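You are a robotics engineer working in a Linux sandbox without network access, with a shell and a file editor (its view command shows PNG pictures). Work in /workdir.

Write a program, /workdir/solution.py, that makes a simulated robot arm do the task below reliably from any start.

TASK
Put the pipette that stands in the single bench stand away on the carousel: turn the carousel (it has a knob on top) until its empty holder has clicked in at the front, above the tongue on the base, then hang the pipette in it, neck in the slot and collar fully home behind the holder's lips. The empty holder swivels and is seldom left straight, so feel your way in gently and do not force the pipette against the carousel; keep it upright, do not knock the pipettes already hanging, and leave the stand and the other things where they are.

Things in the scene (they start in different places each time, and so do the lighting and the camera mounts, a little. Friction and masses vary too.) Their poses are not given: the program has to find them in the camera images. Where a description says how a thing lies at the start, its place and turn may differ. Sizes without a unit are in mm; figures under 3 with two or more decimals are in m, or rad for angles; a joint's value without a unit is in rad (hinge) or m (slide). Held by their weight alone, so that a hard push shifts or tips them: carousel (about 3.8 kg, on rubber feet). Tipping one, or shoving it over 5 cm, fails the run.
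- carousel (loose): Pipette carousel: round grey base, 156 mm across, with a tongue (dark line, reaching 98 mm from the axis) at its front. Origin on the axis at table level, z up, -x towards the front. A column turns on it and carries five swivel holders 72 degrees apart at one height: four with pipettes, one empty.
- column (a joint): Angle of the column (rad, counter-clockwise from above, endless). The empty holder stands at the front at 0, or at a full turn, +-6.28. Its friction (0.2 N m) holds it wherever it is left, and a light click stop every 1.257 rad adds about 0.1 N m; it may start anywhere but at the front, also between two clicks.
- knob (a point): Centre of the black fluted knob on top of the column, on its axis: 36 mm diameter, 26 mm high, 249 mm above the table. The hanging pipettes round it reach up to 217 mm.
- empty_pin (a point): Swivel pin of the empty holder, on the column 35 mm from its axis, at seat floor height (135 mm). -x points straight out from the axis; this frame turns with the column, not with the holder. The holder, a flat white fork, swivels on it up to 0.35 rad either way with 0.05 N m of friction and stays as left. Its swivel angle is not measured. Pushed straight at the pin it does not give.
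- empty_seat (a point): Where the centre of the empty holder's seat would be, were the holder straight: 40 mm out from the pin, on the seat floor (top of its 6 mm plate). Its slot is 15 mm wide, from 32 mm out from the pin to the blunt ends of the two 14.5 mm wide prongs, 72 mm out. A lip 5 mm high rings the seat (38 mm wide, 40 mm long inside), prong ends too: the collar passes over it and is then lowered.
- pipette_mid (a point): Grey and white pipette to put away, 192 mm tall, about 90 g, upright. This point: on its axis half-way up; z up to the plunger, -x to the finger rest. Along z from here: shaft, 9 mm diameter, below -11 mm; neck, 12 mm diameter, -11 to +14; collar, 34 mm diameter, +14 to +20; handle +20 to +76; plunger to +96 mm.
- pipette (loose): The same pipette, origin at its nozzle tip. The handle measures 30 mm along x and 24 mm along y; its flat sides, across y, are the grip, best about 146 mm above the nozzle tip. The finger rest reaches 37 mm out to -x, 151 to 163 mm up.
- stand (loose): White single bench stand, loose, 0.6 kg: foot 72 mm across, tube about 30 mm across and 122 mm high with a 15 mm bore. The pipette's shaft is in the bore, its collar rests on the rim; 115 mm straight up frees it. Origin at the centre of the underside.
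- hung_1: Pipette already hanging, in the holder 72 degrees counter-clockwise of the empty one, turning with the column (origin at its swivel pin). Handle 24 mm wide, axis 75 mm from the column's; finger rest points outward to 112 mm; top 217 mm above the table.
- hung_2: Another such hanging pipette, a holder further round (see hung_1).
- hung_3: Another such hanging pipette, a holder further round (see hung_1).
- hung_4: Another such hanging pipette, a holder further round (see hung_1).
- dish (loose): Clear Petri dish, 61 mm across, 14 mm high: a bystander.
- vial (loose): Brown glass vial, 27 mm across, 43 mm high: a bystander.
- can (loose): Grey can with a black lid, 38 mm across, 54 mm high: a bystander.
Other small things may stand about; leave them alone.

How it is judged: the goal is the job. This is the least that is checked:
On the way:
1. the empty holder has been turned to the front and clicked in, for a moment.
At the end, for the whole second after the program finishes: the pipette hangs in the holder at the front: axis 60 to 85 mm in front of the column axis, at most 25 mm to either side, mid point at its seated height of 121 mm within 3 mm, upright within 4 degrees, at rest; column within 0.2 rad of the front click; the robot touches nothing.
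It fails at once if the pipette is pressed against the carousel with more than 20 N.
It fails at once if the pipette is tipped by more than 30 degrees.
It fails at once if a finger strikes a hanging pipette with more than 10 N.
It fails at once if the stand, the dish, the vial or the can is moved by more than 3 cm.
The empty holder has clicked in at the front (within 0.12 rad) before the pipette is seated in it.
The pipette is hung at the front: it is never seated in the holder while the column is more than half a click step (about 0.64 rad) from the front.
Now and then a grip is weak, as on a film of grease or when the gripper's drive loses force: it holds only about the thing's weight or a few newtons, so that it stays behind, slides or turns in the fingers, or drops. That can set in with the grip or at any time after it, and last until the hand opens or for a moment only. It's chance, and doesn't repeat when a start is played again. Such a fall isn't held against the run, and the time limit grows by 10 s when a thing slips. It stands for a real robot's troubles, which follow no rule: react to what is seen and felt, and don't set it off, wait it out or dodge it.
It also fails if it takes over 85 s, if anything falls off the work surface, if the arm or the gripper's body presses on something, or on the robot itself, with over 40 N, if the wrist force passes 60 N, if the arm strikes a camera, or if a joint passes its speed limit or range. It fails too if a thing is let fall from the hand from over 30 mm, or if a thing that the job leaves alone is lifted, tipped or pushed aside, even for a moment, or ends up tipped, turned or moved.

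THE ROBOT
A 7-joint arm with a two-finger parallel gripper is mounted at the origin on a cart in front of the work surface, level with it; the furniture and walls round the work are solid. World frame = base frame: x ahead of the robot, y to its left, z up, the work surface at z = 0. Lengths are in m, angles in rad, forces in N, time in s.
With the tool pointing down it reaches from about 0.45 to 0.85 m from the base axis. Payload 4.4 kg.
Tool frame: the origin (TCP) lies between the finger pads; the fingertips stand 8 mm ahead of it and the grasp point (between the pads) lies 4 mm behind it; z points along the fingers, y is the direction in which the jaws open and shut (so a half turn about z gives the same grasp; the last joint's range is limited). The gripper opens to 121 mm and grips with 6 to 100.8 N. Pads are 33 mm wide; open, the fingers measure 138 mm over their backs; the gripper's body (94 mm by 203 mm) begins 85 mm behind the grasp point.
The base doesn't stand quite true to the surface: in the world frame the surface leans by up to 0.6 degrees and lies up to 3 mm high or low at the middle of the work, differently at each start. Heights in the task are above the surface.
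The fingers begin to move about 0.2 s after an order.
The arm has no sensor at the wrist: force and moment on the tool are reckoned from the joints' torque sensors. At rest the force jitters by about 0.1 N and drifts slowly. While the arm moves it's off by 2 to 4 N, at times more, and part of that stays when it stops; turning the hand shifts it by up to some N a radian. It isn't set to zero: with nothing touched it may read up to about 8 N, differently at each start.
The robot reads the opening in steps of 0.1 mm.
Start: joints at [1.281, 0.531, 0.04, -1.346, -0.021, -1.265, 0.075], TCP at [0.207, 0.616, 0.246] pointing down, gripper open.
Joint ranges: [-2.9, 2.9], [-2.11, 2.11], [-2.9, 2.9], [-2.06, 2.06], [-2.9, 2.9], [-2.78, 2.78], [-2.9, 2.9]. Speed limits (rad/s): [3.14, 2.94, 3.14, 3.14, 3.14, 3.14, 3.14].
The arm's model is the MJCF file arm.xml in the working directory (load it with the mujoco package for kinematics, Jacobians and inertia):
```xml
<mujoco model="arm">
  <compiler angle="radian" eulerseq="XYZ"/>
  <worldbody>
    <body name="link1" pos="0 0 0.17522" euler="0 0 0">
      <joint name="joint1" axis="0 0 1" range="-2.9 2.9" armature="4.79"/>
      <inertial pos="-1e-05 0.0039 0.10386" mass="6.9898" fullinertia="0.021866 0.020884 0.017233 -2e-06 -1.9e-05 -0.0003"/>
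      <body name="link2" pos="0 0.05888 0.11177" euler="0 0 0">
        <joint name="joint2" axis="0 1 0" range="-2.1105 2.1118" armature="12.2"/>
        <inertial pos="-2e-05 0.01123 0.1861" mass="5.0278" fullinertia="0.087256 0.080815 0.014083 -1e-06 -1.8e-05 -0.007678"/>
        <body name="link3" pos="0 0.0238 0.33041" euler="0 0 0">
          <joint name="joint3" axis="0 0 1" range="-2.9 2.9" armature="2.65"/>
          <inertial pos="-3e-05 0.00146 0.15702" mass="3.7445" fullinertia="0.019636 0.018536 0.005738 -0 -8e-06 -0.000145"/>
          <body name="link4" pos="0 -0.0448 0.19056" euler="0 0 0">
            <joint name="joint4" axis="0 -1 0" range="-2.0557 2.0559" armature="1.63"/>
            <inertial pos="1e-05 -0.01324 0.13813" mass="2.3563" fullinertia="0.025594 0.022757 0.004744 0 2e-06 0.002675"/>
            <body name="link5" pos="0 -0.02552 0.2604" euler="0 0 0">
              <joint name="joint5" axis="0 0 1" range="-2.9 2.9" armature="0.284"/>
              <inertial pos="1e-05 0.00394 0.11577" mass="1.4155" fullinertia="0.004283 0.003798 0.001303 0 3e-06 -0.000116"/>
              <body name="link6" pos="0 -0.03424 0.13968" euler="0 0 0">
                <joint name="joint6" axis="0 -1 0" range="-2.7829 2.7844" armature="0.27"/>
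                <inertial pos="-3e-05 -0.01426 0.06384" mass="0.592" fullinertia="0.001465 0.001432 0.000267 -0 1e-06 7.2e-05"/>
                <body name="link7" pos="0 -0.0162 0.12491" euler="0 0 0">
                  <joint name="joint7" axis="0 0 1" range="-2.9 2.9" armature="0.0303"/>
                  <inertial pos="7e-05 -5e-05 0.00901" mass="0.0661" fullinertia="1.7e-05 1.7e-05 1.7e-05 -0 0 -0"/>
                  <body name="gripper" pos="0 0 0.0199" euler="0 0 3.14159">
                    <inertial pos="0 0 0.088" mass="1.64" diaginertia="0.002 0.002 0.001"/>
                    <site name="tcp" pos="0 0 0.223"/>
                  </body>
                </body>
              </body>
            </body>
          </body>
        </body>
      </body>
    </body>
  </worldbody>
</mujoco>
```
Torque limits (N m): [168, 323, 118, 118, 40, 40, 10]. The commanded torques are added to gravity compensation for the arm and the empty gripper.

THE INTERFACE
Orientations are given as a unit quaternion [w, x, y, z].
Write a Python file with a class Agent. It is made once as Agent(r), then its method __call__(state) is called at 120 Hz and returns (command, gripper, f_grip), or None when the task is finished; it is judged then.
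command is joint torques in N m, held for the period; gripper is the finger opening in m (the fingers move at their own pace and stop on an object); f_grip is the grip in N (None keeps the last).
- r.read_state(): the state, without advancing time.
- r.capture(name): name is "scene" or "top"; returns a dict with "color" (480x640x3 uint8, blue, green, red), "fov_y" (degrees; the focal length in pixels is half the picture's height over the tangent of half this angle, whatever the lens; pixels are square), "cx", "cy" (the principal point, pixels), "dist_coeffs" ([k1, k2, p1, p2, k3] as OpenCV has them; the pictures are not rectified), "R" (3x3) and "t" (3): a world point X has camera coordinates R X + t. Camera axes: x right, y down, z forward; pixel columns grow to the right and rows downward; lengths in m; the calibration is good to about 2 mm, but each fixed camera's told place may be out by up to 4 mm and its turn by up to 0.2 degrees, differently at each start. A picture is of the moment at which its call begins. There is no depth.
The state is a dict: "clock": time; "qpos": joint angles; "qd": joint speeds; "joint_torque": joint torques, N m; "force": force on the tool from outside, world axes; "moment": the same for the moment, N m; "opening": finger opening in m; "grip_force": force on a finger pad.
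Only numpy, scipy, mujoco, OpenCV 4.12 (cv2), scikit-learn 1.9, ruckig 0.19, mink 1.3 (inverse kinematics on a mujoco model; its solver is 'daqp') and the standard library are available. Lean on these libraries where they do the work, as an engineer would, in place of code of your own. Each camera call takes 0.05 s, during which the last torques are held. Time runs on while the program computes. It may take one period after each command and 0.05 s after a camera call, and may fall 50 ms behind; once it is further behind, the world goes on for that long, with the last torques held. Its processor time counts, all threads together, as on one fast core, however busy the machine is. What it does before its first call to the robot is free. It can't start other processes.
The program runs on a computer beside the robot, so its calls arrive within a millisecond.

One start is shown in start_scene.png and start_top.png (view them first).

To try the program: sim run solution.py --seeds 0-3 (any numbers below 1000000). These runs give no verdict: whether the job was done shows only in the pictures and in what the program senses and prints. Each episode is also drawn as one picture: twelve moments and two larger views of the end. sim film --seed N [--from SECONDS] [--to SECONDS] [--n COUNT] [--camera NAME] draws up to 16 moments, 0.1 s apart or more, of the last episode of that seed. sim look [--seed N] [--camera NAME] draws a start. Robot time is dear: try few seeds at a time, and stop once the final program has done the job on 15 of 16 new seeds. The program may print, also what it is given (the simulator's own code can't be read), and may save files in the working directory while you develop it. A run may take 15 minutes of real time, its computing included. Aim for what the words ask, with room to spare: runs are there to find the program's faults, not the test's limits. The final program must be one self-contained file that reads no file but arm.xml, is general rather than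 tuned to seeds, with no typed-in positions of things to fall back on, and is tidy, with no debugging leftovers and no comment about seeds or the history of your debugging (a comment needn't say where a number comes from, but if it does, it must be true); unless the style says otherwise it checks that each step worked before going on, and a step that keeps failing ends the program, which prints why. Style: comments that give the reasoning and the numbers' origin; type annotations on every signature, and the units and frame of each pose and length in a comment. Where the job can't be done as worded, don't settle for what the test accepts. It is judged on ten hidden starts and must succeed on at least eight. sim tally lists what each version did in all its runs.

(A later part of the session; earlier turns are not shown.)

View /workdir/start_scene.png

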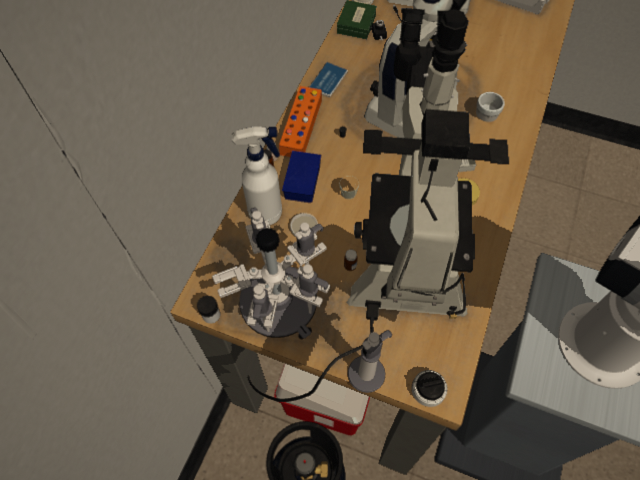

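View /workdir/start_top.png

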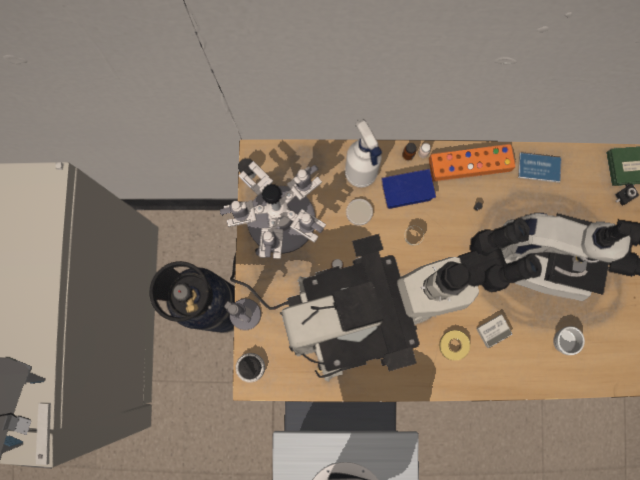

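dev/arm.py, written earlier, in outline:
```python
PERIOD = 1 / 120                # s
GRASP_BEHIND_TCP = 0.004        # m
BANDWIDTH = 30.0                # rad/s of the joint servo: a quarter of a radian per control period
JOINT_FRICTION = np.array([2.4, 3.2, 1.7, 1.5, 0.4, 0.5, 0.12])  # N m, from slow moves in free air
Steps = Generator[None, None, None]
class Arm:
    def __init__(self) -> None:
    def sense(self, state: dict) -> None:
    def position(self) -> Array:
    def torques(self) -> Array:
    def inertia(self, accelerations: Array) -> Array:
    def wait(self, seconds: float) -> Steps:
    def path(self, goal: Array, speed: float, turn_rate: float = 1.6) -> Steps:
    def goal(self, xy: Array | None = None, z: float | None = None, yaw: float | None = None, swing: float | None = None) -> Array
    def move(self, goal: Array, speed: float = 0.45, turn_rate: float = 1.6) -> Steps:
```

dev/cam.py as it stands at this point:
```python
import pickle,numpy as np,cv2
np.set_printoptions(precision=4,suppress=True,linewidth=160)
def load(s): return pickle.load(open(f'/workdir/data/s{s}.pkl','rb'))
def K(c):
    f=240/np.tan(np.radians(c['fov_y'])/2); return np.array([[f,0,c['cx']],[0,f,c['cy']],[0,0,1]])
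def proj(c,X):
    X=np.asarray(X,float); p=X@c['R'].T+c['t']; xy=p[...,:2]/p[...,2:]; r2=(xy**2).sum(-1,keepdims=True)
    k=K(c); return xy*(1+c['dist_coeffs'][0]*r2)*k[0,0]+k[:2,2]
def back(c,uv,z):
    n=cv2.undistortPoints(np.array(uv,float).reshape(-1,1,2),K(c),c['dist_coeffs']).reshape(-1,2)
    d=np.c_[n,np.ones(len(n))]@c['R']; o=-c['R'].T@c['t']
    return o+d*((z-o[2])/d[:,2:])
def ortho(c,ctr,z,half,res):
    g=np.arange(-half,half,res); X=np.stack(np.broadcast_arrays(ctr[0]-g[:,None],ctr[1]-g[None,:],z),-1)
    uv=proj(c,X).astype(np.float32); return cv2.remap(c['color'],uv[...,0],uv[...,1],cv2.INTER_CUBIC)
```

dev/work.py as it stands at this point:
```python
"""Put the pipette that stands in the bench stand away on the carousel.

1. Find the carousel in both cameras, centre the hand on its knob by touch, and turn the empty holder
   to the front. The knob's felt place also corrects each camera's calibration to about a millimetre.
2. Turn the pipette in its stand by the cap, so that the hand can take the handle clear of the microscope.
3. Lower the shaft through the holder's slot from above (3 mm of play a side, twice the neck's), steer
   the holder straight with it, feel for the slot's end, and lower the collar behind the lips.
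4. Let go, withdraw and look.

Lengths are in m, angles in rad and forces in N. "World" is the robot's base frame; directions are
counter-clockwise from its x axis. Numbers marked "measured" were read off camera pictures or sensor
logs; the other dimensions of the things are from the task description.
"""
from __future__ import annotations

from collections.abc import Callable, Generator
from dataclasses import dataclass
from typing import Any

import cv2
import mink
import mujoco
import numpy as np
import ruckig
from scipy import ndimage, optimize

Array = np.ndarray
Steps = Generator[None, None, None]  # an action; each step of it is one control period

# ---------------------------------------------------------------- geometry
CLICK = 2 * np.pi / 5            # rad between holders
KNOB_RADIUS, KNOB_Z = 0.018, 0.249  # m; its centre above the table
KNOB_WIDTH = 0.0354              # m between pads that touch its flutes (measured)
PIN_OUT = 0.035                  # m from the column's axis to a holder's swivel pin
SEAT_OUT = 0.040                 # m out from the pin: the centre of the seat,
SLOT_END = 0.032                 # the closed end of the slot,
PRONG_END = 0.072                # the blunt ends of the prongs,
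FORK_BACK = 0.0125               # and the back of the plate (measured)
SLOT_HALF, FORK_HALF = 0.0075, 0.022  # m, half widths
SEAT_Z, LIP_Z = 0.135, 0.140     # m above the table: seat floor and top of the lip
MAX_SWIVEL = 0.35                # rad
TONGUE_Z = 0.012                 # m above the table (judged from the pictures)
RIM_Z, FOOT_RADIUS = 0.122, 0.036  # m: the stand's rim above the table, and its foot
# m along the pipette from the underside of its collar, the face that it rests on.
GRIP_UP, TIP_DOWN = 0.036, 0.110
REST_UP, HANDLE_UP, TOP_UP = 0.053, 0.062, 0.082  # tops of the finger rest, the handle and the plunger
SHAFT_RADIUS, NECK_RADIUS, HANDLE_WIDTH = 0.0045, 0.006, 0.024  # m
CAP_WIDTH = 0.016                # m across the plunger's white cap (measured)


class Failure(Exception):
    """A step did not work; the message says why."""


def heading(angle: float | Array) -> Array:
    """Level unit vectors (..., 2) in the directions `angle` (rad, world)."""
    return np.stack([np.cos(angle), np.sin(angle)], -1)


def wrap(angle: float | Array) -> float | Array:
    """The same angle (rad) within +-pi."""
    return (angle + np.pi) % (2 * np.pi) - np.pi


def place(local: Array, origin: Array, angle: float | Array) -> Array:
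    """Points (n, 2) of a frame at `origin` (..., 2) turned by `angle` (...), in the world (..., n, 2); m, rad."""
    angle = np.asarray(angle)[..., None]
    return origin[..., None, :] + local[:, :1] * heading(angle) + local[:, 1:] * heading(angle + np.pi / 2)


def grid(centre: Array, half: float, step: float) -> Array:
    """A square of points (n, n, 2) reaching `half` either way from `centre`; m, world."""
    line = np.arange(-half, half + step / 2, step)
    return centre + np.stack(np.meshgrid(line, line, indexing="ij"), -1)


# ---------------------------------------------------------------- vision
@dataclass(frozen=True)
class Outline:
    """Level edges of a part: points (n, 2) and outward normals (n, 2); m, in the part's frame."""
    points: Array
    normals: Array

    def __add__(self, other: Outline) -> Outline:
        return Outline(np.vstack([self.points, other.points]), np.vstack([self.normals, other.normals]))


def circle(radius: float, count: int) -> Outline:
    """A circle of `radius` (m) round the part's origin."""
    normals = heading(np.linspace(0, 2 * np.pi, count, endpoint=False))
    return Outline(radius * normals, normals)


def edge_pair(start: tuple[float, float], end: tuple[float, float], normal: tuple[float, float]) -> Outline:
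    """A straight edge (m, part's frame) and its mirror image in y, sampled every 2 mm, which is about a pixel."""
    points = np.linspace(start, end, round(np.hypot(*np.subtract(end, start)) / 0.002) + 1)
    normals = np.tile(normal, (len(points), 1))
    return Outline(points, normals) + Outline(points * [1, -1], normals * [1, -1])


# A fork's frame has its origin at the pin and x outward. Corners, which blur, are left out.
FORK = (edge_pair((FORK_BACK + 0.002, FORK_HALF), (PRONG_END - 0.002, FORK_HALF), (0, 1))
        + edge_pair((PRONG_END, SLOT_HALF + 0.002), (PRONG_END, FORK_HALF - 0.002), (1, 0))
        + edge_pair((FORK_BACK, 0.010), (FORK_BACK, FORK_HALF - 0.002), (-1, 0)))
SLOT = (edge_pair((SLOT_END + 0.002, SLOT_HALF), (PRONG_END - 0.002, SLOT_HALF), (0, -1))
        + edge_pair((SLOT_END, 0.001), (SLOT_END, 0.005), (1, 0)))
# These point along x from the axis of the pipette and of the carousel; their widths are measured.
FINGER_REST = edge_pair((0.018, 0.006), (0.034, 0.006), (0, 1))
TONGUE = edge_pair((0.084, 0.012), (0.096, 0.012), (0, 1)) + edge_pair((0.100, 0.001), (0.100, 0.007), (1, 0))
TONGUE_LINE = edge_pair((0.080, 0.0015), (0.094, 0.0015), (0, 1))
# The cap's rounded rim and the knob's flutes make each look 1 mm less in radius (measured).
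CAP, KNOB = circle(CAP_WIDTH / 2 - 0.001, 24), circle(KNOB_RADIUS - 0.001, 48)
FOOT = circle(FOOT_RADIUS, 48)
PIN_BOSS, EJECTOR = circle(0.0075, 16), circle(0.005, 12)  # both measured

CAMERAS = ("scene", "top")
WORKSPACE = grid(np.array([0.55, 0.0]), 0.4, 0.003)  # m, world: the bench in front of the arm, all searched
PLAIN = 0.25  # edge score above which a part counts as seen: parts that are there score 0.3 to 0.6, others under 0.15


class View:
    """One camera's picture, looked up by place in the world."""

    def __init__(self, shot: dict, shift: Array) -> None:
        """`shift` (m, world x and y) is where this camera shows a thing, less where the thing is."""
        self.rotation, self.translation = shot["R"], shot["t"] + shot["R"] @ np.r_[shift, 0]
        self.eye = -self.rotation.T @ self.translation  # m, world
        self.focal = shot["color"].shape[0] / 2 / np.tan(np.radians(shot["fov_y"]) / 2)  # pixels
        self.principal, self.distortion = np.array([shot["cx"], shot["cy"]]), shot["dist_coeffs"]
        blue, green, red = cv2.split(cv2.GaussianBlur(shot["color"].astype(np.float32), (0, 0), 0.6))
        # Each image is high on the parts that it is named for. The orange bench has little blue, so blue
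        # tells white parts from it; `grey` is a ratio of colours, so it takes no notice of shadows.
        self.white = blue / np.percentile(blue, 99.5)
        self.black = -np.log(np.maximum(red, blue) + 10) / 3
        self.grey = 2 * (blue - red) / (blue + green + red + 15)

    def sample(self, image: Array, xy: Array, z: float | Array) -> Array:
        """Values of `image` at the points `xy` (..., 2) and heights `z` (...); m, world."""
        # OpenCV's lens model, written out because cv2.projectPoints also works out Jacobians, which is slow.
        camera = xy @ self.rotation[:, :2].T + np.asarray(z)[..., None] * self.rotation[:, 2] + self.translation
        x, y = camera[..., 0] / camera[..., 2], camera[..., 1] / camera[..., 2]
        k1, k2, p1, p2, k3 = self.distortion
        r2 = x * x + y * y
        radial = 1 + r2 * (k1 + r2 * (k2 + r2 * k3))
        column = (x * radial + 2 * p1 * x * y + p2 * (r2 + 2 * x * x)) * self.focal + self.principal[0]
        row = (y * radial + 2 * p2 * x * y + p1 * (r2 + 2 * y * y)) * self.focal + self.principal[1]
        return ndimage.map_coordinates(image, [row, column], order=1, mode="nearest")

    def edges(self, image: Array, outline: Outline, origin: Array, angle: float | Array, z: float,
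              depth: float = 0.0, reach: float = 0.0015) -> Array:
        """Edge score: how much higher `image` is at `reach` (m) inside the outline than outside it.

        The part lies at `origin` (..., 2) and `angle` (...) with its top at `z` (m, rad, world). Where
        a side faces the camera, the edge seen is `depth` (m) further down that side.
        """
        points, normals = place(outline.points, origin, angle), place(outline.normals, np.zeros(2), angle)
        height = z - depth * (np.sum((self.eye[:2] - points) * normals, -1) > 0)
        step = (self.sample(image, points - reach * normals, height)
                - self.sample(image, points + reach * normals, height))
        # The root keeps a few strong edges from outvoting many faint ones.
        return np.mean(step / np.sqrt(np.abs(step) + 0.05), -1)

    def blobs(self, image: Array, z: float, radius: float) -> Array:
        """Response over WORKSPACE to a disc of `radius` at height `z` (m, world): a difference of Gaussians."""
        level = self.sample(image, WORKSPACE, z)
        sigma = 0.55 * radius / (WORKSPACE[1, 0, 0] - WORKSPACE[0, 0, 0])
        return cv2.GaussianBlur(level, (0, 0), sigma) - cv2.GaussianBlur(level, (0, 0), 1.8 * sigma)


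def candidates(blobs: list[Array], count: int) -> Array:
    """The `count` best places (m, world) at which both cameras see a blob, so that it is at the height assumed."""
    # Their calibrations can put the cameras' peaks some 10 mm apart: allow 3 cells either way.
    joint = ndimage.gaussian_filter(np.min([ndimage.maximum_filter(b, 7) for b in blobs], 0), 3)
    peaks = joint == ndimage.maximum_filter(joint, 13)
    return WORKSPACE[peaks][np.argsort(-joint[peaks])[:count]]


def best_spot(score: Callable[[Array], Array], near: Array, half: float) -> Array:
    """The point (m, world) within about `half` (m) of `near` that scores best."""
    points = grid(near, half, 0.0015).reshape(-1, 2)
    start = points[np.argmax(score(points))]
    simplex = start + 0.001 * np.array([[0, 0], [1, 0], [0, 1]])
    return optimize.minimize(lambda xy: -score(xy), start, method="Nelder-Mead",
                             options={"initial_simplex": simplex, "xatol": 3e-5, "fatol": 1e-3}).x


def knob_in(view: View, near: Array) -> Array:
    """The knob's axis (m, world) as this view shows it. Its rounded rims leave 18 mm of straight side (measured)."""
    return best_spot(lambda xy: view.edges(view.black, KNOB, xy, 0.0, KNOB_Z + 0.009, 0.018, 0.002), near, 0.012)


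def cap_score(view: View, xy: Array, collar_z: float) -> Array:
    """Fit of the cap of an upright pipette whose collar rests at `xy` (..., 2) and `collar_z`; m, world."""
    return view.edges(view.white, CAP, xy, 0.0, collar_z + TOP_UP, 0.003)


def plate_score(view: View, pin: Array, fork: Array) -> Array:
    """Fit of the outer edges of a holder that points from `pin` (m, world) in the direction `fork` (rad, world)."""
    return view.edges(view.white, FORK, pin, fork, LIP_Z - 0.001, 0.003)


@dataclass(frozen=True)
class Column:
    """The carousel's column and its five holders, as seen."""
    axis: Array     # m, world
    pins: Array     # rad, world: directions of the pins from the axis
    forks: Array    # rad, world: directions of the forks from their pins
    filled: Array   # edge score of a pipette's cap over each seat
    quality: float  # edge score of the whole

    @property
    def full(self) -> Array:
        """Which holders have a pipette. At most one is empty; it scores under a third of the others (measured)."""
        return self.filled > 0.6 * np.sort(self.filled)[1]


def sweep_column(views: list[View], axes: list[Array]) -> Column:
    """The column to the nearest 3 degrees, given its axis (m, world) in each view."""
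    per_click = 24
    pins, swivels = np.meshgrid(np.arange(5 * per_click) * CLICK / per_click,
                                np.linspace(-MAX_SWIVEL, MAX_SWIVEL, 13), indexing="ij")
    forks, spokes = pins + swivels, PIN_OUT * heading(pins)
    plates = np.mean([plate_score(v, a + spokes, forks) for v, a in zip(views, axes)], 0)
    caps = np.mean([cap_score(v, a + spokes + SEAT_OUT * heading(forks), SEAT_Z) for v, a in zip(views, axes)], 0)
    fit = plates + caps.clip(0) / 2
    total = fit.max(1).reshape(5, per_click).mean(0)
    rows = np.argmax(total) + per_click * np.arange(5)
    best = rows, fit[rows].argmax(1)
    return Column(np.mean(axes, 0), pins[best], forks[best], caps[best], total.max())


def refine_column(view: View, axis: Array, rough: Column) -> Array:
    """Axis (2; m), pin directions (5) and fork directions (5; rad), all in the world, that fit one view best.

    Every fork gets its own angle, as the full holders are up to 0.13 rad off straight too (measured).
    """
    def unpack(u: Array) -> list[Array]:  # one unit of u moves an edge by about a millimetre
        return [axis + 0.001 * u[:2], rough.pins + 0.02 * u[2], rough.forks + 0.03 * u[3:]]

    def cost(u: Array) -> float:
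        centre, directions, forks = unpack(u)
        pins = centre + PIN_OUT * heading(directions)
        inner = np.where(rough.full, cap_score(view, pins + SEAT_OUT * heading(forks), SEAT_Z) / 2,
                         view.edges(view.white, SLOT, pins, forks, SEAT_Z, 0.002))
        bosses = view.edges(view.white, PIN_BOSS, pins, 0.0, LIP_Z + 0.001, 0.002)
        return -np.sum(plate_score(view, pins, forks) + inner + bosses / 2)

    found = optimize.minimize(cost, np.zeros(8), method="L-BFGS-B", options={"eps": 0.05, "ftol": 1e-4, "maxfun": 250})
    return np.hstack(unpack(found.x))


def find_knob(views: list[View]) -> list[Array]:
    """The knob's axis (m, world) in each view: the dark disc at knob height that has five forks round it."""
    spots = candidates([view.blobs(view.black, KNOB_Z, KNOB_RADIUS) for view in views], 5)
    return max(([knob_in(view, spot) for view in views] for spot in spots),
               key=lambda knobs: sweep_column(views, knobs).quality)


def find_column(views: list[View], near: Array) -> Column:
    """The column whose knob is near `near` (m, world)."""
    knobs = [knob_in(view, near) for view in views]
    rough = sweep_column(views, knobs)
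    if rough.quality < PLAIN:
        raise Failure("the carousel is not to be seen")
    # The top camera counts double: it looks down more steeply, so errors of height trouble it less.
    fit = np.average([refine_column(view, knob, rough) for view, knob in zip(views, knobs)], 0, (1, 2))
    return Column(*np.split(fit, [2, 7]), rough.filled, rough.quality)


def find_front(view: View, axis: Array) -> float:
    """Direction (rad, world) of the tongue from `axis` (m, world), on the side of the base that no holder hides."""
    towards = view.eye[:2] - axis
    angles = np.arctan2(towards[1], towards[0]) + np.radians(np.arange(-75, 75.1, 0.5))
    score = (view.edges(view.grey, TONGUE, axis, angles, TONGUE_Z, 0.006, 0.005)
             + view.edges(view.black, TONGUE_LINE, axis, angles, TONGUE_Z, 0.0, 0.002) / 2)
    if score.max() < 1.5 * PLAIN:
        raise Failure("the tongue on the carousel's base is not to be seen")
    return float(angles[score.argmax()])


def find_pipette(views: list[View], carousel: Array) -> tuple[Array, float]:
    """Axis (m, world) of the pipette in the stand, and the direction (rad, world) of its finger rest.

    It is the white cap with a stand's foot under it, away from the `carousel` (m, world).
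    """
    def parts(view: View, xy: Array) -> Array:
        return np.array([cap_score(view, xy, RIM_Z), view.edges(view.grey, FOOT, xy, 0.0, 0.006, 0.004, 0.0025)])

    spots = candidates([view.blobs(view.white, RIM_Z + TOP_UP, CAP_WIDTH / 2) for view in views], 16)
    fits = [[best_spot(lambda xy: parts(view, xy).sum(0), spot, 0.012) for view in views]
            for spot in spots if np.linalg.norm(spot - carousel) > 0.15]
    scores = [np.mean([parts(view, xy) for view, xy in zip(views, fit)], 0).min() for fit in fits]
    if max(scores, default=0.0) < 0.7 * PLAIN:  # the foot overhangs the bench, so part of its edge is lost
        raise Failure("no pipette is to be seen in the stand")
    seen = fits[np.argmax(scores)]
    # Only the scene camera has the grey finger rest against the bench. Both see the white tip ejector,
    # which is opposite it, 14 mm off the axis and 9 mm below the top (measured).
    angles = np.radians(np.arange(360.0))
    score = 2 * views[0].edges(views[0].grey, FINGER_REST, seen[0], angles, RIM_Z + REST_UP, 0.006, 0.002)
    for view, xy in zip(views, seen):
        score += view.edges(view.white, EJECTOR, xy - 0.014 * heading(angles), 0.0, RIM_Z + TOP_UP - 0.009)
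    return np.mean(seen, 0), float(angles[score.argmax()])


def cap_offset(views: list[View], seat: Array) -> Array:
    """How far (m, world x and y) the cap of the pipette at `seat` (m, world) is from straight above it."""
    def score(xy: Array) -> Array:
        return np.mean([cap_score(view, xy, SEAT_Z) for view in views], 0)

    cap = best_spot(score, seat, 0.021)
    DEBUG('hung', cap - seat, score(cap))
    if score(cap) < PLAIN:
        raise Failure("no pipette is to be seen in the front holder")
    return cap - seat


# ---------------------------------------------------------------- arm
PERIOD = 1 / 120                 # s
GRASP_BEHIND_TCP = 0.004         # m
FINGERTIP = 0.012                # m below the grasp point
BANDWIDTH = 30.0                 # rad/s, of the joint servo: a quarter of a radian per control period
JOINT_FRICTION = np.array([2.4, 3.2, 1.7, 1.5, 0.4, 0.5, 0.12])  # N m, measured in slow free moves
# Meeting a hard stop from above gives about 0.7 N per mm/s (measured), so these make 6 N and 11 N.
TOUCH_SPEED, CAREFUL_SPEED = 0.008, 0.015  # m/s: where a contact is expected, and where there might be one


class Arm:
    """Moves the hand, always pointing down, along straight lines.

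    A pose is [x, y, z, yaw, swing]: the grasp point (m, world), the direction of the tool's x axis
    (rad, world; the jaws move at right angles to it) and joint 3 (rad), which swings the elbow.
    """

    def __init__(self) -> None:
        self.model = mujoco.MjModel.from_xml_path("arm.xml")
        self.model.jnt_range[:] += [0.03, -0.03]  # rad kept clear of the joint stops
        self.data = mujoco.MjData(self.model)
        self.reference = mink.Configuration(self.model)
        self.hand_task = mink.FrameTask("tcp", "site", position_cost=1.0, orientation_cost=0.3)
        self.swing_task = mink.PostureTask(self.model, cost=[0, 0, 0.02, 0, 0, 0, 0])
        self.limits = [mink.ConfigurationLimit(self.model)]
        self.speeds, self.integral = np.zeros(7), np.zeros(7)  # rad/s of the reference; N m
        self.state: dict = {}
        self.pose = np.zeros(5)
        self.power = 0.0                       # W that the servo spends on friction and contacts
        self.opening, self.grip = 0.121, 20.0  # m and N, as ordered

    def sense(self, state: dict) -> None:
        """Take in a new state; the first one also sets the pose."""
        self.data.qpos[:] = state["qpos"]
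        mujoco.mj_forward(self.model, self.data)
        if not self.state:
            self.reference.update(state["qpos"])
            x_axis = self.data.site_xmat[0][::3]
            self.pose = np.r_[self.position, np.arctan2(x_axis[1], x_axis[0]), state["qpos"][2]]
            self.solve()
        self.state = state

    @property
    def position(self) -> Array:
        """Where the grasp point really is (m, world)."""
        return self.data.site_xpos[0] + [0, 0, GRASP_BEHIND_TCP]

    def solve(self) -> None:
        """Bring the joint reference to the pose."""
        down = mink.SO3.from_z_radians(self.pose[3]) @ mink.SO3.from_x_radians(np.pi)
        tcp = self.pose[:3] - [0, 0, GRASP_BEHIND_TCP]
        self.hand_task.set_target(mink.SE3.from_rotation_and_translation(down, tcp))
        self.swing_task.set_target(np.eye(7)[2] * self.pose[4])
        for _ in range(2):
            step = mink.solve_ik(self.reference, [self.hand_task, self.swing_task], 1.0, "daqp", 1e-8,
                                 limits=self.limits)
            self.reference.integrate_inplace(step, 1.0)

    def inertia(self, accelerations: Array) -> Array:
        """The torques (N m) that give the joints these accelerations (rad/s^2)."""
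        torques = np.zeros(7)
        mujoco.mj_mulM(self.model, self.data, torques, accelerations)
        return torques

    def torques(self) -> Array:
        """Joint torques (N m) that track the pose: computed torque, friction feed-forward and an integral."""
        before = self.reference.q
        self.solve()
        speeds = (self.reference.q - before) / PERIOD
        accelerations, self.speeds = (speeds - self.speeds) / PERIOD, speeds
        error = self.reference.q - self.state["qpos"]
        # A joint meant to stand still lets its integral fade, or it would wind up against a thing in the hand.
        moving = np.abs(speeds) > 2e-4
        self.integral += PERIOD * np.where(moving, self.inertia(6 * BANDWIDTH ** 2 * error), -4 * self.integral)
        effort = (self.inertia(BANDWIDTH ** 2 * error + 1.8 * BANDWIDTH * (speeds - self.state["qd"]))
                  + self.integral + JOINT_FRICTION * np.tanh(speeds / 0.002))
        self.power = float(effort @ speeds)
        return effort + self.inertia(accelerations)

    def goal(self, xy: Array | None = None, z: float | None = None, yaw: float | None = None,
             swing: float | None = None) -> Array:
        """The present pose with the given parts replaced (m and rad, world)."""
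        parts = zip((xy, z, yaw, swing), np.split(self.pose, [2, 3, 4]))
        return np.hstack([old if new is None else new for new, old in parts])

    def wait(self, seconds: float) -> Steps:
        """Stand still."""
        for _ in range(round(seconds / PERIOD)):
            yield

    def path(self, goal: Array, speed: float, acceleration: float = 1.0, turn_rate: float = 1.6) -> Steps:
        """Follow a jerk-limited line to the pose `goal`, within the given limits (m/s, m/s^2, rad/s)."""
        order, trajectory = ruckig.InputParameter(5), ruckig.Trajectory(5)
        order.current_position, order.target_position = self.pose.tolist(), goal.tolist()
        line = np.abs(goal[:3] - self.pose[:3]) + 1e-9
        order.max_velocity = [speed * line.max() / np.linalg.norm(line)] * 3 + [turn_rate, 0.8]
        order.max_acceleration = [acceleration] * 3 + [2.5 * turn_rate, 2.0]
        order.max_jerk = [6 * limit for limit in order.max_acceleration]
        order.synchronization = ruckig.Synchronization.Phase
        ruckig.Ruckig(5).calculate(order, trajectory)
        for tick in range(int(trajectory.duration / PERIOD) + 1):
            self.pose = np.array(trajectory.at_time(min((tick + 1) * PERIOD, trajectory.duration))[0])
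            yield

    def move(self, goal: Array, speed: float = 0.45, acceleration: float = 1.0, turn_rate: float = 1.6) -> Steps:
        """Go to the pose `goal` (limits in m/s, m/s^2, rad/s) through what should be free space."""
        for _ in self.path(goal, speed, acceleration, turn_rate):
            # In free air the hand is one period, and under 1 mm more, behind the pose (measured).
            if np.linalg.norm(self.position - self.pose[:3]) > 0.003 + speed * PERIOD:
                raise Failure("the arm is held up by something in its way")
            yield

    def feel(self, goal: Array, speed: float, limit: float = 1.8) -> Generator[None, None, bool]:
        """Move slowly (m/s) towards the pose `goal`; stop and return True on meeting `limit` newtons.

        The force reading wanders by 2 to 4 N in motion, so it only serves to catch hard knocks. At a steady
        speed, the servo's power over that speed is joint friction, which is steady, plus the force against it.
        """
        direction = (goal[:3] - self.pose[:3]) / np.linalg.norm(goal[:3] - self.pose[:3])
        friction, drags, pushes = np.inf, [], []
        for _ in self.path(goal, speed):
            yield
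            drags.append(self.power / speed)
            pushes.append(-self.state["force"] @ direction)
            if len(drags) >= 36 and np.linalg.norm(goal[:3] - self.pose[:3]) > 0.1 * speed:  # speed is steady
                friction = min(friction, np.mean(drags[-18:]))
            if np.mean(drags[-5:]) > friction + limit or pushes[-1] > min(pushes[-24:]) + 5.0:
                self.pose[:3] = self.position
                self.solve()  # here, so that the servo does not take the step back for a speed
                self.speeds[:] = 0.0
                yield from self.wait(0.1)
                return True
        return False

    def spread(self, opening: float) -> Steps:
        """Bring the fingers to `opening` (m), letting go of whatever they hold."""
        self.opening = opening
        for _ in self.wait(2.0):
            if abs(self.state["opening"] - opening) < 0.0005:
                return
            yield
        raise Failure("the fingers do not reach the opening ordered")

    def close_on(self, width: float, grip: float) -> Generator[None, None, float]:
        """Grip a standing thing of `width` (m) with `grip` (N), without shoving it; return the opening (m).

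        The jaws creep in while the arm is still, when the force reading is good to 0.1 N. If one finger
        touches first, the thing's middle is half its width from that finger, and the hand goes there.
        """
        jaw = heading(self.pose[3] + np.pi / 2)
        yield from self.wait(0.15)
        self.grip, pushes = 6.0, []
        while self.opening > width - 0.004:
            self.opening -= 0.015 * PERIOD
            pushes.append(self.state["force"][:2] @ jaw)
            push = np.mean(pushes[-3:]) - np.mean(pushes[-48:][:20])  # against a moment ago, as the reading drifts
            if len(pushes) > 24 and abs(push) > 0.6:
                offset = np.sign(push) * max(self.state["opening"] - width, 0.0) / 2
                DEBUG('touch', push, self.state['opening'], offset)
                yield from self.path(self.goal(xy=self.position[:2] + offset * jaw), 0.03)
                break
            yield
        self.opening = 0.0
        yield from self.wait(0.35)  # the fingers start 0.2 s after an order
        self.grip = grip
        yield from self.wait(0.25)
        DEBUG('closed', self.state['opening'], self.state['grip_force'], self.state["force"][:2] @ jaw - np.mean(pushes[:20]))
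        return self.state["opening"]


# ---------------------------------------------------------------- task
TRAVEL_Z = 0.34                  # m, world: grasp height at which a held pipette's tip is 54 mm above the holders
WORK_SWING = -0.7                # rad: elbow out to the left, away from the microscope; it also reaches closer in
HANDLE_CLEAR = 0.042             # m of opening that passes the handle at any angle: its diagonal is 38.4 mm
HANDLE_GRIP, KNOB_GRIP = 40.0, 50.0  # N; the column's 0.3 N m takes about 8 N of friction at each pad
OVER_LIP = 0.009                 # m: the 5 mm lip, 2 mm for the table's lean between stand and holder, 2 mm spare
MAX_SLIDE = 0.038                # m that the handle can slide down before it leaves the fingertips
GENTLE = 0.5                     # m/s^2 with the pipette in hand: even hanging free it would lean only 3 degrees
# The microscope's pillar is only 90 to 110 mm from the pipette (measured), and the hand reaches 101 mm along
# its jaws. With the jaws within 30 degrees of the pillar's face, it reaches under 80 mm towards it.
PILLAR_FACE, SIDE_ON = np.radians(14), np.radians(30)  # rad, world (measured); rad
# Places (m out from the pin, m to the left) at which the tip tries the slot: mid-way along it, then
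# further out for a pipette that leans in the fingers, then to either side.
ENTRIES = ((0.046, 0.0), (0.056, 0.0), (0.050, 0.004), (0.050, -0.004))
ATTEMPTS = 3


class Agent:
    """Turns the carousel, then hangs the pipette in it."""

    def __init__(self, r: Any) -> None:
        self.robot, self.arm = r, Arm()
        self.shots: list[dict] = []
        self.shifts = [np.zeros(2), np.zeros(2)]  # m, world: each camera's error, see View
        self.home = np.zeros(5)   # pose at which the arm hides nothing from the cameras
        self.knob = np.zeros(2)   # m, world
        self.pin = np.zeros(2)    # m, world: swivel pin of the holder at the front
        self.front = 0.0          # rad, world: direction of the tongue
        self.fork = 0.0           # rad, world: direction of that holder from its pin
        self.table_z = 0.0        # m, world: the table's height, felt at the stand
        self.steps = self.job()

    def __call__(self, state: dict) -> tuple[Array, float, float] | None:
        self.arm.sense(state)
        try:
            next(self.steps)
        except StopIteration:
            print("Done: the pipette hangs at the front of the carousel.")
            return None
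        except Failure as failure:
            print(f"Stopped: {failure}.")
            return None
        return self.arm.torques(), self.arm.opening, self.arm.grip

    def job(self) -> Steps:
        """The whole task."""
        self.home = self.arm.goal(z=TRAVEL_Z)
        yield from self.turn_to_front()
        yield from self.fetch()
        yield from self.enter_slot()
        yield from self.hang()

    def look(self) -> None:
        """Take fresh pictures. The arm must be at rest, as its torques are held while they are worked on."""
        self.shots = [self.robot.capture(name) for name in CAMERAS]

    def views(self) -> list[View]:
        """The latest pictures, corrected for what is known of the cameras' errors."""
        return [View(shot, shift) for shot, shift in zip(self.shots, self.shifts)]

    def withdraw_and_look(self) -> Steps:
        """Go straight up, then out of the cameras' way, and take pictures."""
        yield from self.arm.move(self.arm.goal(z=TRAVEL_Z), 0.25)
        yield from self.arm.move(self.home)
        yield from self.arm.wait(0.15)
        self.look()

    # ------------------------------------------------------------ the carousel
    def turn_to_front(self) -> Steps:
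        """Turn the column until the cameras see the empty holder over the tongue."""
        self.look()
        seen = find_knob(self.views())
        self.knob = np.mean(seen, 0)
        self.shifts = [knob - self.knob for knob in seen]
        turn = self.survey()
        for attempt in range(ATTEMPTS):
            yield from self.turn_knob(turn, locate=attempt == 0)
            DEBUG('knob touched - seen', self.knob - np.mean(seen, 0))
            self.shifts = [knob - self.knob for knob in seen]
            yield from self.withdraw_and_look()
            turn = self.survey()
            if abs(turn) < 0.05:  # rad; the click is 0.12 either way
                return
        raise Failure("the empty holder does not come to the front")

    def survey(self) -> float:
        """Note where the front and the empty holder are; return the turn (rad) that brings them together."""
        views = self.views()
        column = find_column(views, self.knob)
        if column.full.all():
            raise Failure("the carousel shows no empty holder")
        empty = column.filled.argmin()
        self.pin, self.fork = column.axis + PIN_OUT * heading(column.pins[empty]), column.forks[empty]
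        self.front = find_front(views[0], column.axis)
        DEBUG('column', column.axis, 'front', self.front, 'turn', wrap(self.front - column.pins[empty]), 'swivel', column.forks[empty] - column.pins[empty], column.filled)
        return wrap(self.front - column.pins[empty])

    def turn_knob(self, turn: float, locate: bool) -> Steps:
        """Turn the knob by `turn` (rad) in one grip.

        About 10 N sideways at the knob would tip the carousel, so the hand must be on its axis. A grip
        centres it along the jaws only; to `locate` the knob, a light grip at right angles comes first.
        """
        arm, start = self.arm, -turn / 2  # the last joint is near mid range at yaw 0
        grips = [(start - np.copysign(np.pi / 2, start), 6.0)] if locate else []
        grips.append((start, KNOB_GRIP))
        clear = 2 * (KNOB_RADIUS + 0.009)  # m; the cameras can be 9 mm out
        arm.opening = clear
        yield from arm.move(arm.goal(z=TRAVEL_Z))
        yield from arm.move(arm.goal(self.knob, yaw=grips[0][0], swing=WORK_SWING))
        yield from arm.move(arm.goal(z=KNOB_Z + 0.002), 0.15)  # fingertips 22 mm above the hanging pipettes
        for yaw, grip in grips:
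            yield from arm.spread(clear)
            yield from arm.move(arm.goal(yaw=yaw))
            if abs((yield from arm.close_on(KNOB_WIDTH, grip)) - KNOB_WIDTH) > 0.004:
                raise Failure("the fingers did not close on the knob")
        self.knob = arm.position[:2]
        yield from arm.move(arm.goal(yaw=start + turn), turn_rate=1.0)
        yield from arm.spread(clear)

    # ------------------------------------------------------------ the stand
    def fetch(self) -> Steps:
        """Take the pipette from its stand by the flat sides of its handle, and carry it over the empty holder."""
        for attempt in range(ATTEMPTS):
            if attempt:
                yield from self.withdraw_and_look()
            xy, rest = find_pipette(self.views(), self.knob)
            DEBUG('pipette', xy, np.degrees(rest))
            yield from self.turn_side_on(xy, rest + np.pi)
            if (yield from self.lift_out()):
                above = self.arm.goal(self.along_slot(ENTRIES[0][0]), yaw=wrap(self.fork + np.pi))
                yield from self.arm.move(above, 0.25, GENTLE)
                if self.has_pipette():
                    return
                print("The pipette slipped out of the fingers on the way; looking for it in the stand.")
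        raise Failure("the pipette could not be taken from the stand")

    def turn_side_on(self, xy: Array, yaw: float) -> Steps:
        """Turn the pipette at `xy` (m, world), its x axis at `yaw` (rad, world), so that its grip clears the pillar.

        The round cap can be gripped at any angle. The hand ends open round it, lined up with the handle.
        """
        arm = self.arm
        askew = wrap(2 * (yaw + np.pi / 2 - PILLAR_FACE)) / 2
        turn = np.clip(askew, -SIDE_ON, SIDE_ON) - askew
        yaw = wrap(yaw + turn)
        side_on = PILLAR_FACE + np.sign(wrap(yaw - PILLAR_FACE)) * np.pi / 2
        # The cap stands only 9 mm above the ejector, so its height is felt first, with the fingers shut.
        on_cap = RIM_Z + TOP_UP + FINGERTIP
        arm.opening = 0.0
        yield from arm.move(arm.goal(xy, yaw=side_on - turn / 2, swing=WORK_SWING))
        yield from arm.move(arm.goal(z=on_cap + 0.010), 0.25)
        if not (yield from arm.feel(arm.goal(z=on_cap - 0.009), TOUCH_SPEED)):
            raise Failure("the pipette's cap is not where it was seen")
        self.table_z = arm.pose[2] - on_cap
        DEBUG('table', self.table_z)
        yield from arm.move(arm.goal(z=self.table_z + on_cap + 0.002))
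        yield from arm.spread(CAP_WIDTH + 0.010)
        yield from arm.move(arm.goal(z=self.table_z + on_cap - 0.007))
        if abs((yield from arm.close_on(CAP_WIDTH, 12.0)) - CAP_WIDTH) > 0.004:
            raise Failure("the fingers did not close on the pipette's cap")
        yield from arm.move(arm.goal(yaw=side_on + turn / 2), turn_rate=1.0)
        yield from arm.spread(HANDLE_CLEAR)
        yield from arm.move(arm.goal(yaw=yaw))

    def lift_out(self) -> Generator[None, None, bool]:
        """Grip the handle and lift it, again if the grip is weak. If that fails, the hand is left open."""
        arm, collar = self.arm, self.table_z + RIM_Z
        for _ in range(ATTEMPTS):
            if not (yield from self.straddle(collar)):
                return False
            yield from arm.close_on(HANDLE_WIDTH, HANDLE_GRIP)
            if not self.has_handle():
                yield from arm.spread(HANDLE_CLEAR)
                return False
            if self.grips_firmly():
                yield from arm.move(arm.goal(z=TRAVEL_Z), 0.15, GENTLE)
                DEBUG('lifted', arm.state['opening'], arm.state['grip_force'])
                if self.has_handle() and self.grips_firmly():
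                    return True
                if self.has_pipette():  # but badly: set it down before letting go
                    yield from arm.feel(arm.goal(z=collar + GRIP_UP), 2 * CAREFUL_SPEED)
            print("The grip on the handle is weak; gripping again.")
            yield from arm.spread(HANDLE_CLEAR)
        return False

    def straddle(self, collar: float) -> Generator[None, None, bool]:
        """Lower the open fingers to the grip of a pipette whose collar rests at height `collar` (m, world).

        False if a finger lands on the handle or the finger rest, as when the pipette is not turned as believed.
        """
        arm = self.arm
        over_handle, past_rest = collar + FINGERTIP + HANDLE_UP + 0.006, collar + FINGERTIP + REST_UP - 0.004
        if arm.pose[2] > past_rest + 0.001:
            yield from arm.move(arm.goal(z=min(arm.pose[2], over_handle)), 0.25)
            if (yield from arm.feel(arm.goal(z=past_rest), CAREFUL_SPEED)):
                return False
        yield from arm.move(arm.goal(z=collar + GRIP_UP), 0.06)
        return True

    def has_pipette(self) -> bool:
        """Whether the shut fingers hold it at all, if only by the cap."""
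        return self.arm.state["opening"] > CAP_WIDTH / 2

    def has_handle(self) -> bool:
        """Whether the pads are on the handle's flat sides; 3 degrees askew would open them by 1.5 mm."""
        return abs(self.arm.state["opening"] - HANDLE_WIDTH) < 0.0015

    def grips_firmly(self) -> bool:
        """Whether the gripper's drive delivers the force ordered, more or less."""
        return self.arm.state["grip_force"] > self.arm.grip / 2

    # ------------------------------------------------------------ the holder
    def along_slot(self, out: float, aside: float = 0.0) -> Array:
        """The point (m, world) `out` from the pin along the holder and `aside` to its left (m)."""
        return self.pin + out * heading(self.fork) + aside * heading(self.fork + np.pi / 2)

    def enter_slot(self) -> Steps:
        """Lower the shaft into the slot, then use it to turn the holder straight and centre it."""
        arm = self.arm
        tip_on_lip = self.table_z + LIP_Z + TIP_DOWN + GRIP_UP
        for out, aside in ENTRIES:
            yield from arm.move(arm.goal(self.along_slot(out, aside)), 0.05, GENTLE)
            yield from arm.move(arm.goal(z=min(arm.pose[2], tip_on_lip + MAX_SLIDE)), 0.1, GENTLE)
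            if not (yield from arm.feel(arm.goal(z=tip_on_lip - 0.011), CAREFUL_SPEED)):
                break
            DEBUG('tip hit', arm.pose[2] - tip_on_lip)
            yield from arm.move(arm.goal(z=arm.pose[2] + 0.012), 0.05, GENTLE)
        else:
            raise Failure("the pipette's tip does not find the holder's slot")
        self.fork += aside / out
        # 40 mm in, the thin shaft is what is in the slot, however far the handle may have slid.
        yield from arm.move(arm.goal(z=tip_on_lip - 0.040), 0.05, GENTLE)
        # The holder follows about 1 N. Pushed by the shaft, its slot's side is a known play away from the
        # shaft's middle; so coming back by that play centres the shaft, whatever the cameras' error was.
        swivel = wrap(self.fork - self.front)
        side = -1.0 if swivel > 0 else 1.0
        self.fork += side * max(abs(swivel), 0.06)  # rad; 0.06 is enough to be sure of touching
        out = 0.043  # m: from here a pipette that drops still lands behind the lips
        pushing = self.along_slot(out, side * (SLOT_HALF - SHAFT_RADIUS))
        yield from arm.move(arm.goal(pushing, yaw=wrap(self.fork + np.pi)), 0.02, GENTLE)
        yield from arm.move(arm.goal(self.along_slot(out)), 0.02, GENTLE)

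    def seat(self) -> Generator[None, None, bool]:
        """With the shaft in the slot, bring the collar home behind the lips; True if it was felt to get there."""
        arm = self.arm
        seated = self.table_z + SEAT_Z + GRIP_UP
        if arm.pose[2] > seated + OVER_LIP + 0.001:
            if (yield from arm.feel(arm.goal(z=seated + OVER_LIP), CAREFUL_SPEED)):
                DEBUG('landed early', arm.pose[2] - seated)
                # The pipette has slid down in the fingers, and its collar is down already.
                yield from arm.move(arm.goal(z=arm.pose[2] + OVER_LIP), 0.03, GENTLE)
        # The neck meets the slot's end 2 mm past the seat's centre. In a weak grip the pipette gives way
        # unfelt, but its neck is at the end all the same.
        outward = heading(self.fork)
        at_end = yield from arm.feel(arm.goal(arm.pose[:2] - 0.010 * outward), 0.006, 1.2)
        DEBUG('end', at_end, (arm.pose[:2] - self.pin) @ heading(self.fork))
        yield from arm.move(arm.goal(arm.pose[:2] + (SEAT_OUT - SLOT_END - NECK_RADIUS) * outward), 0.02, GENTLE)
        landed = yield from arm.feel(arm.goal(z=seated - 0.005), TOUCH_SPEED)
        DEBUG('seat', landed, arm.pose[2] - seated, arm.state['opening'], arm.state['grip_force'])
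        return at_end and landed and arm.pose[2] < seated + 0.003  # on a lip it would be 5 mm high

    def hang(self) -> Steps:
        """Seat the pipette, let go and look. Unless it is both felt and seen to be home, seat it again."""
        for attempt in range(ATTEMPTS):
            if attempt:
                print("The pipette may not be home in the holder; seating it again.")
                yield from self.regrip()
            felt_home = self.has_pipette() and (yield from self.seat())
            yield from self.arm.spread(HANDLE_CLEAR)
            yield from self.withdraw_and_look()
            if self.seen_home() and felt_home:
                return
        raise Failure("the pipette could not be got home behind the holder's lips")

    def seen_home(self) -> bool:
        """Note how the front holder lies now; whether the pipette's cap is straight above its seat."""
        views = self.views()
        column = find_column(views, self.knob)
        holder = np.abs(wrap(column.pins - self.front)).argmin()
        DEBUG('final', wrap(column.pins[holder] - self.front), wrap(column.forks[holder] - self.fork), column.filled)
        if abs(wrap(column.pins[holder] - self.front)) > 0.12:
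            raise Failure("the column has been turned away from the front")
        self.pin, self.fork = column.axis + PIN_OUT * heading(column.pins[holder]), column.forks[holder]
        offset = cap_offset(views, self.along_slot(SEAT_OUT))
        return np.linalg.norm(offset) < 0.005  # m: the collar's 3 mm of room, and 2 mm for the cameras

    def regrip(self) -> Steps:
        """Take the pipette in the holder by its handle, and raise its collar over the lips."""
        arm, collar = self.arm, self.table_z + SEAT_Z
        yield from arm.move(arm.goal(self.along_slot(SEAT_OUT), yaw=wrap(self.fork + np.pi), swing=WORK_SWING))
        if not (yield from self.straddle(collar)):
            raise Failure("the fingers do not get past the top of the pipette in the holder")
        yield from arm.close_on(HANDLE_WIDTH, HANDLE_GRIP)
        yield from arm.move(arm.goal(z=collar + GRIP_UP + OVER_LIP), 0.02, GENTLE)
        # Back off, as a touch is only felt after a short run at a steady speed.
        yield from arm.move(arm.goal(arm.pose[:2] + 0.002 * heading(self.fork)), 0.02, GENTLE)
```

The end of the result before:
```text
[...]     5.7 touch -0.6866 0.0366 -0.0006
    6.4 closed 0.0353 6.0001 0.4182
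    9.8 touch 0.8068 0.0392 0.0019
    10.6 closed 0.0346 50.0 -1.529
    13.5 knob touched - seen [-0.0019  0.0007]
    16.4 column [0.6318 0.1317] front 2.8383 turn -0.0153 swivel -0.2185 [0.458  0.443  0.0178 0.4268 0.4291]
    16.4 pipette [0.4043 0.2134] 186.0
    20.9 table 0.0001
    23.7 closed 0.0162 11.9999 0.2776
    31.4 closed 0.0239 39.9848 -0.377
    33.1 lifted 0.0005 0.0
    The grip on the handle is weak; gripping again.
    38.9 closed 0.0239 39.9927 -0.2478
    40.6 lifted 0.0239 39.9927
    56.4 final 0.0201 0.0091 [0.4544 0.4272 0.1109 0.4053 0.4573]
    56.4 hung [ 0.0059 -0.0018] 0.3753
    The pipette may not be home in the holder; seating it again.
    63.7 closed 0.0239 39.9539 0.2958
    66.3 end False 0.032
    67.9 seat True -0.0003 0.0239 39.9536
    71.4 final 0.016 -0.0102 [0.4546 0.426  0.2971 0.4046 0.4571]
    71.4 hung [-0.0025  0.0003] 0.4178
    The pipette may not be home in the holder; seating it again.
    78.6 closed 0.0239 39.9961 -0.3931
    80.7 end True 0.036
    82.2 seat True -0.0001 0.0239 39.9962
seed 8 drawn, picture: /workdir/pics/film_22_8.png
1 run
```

```bash
cd /workdir/dev; python - <<'E'
s=open('work.py').read()
def R(a,b,n=1):
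    global s
    assert s.count(a)==n,(a,s.count(a))
    s=s.replace(a,b)
R("arm.feel(arm.goal(arm.pose[:2] - 0.010 * outward), 0.006, 1.2)","arm.feel(arm.goal(self.along_slot(SLOT_END)), 0.006, 1.2)")
R('''        outward = heading(self.fork)
''','')
R("arm.goal(arm.pose[:2] + (SEAT_OUT - SLOT_END - NECK_RADIUS) * outward), 0.02, GENTLE)","arm.goal(arm.pose[:2] + back * heading(self.fork)), 0.02, GENTLE)")
R('''        # The neck meets the slot's end 2 mm past the seat's centre. In a weak grip the pipette gives way
        # unfelt, but its neck is at the end all the same.
''','''        # The neck meets the slot's end 2 mm past the seat's centre. In a weak grip the pipette gives way
        # unfelt, but its neck is at the end all the same.
        back = SEAT_OUT - SLOT_END - NECK_RADIUS
''')
R('''            yield from self.arm.spread(HANDLE_CLEAR)
            yield from self.withdraw_and_look()
            if self.seen_home() and felt_home:
                return
        raise Failure("the pipette could not be got home behind the holder's lips")''','''            lost = not self.has_pipette()
            yield from self.arm.spread(HANDLE_CLEAR)
            last = attempt == ATTEMPTS - 1 or self.arm.state["clock"] > LAST_TRY
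            if felt_home or lost or last:  # otherwise it is still between the fingers, and can be gripped at once
                yield from self.withdraw_and_look()
                if self.seen_home() and felt_home:
                    return
            if last:
                break
        raise Failure("the pipette could not be confirmed home behind the holder's lips")''')
R('ATTEMPTS = 3\n','ATTEMPTS = 3\nLAST_TRY = 66.0                  # s: seating again, with a look before and after, takes up to 18 s of the 85\n')
R('''        yield from arm.move(arm.goal(self.along_slot(SEAT_OUT), yaw=wrap(self.fork + np.pi), swing=WORK_SWING))
''','''        # On the seat it is 40 mm out from the pin, on the lips 46 mm or more: go between.
        yield from arm.move(arm.goal(self.along_slot(0.043), yaw=wrap(self.fork + np.pi), swing=WORK_SWING))
''')
R("min(pushes[-24:]) + 5.0","min(pushes[-24:]) + limit + 4.0")
R("2 * CAREFUL_SPEED)","2 * CAREFUL_SPEED, 4.0)")
open('work.py','w').write(s)
E
cat > m.py <<'E'
from cam import *
import glob
for f in sorted(glob.glob('../data/r_*.pkl')):
    L,P=pickle.load(open(f,'rb')); g=lambda k:np.array([l[k] for l in L]); t=g('clock')
    V=np.diff(g('ref')[:,:3],axis=0,prepend=g('ref')[:1,:3])*120; v=np.linalg.norm(V,axis=1); pw=g('power'); F=g('force'); out=[]
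    for sp in(.006,.008,.015):
        k=np.flatnonzero(np.abs(v-sp)<1e-5)
        for seg in np.split(k,np.flatnonzero(np.diff(k)>1)+1):
            if len(seg)<50: continue
            seg=seg[:-10]; d=pw[seg]/sp; p=-F[seg]@V[seg[5]]/sp; fr=np.inf; a=b=0
            for i in range(len(seg)):
                if i>=24: fr=min(fr,d[i-17:i+1].mean()); a=max(a,d[i-4:i+1].mean()-fr)
                b=max(b,p[i]-p[max(0,i-23):i+1].min())
            out.append('%d:%.1f/%.1f'%(sp*1e3,a,b))
    print(f[-10:-4],*out,'q4',g('qpos')[:,3].min().round(2),'q7',np.abs(g('qpos')[:,6]).max().round(2))
E
python m.py; (cat work.py dbg_tail.py; echo "INJ=['lip']"; cat inj.py) > ic.py; cd ..; sim run dev/ic.py --seeds 9
```

```text
0d340b 6:0.5/1.7 8:0.6/1.3 8:0.6/2.0 8:0.5/2.1 15:0.5/1.9 15:0.7/2.7 15:0.4/2.3 15:0.9/2.6 q4 -1.82 q7 1.65
104f97 6:0.3/1.1 8:0.8/1.5 8:0.4/1.9 15:0.8/1.5 15:0.5/2.0 15:1.2/2.1 q4 -1.93 q7 2.18
10980b 6:0.6/1.0 8:0.6/1.0 8:0.5/1.5 15:0.6/2.0 15:0.7/2.3 15:0.4/3.1 15:0.6/2.0 q4 -1.89 q7 2.87
2a5e27 8:0.6/2.0 8:0.5/1.7 q4 -1.84 q7 2.05
664b2a 6:0.5/1.1 6:0.6/1.3 8:0.6/1.5 8:0.5/2.0 8:0.7/1.9 15:0.6/2.5 15:0.6/2.1 15:0.5/2.7 15:0.5/2.4 q4 -1.92 q7 1.97
b214ab 6:0.5/1.0 8:0.6/1.6 8:0.6/1.2 15:0.8/1.6 15:0.4/3.4 15:0.9/3.3 q4 -1.87 q7 2.12
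f5b90f 6:0.6/1.6 8:0.6/1.4 8:0.4/2.1 15:0.7/1.5 15:0.4/2.1 15:0.6/2.2 q4 -1.86 q7 1.87
seed 9: ran (65.27 s, 1.57 s of it while the program computed)
  peaks (forces smoothed over 0.04 s; joint_speed as a share of its limit): {'wrist_N': 5.77, 'joint_speed': 0.51}
  printed:
    0.0 column [0.6442 0.1266] front 2.8337 turn -1.22 swivel 0.2482 [0.4712 0.4614 0.4161 0.1426 0.4692]
    6.0 touch -0.9234 0.0407 -0.0027
    6.9 closed 0.0355 5.9995 2.2544
    10.3 touch -0.849 0.0382 -0.0014
    11.1 closed 0.0348 49.988 1.2005
    13.3 knob touched - seen [-0.0014 -0.0025]
    16.2 column [0.6429 0.1241] front 2.8427 turn 0.0042 swivel 0.2349 [ 0.4736  0.4459 -0.1026  0.4787  0.473 ]
    16.2 pipette [0.3983 0.2242] 198.0
    20.4 table -0.0003
    23.1 closed 0.0162 12.0002 -0.2332
    30.9 closed 0.0239 39.9596 -0.0573
    32.6 lifted 0.0239 39.9591
    The pipette may not be home in the holder; seating it again.
    48.5 closed 0.024 3.5212 -0.1974
    51.6 end False 0.032
    52.2 seat True 0.0077 0.0239 39.9995
    The pipette may not be home in the holder; seating it again.
    55.5 closed 0.0239 39.9991 0.0135
    58.7 end False 0.032
    59.9 seat True 0.0021 0.0239 40.0001
    63.5 final -0.0059 -0.0074 [0.4744 0.4467 0.4346 0.4791 0.4737]
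    63.5 hung [-0.0002 -0.0003] 0.434
    Stopped: the pipette could not be confirmed home behind the holder's lips.
    key 94dcb2
seed 9 drawn, picture: /workdir/pics/film_23_9.png
1 run
```

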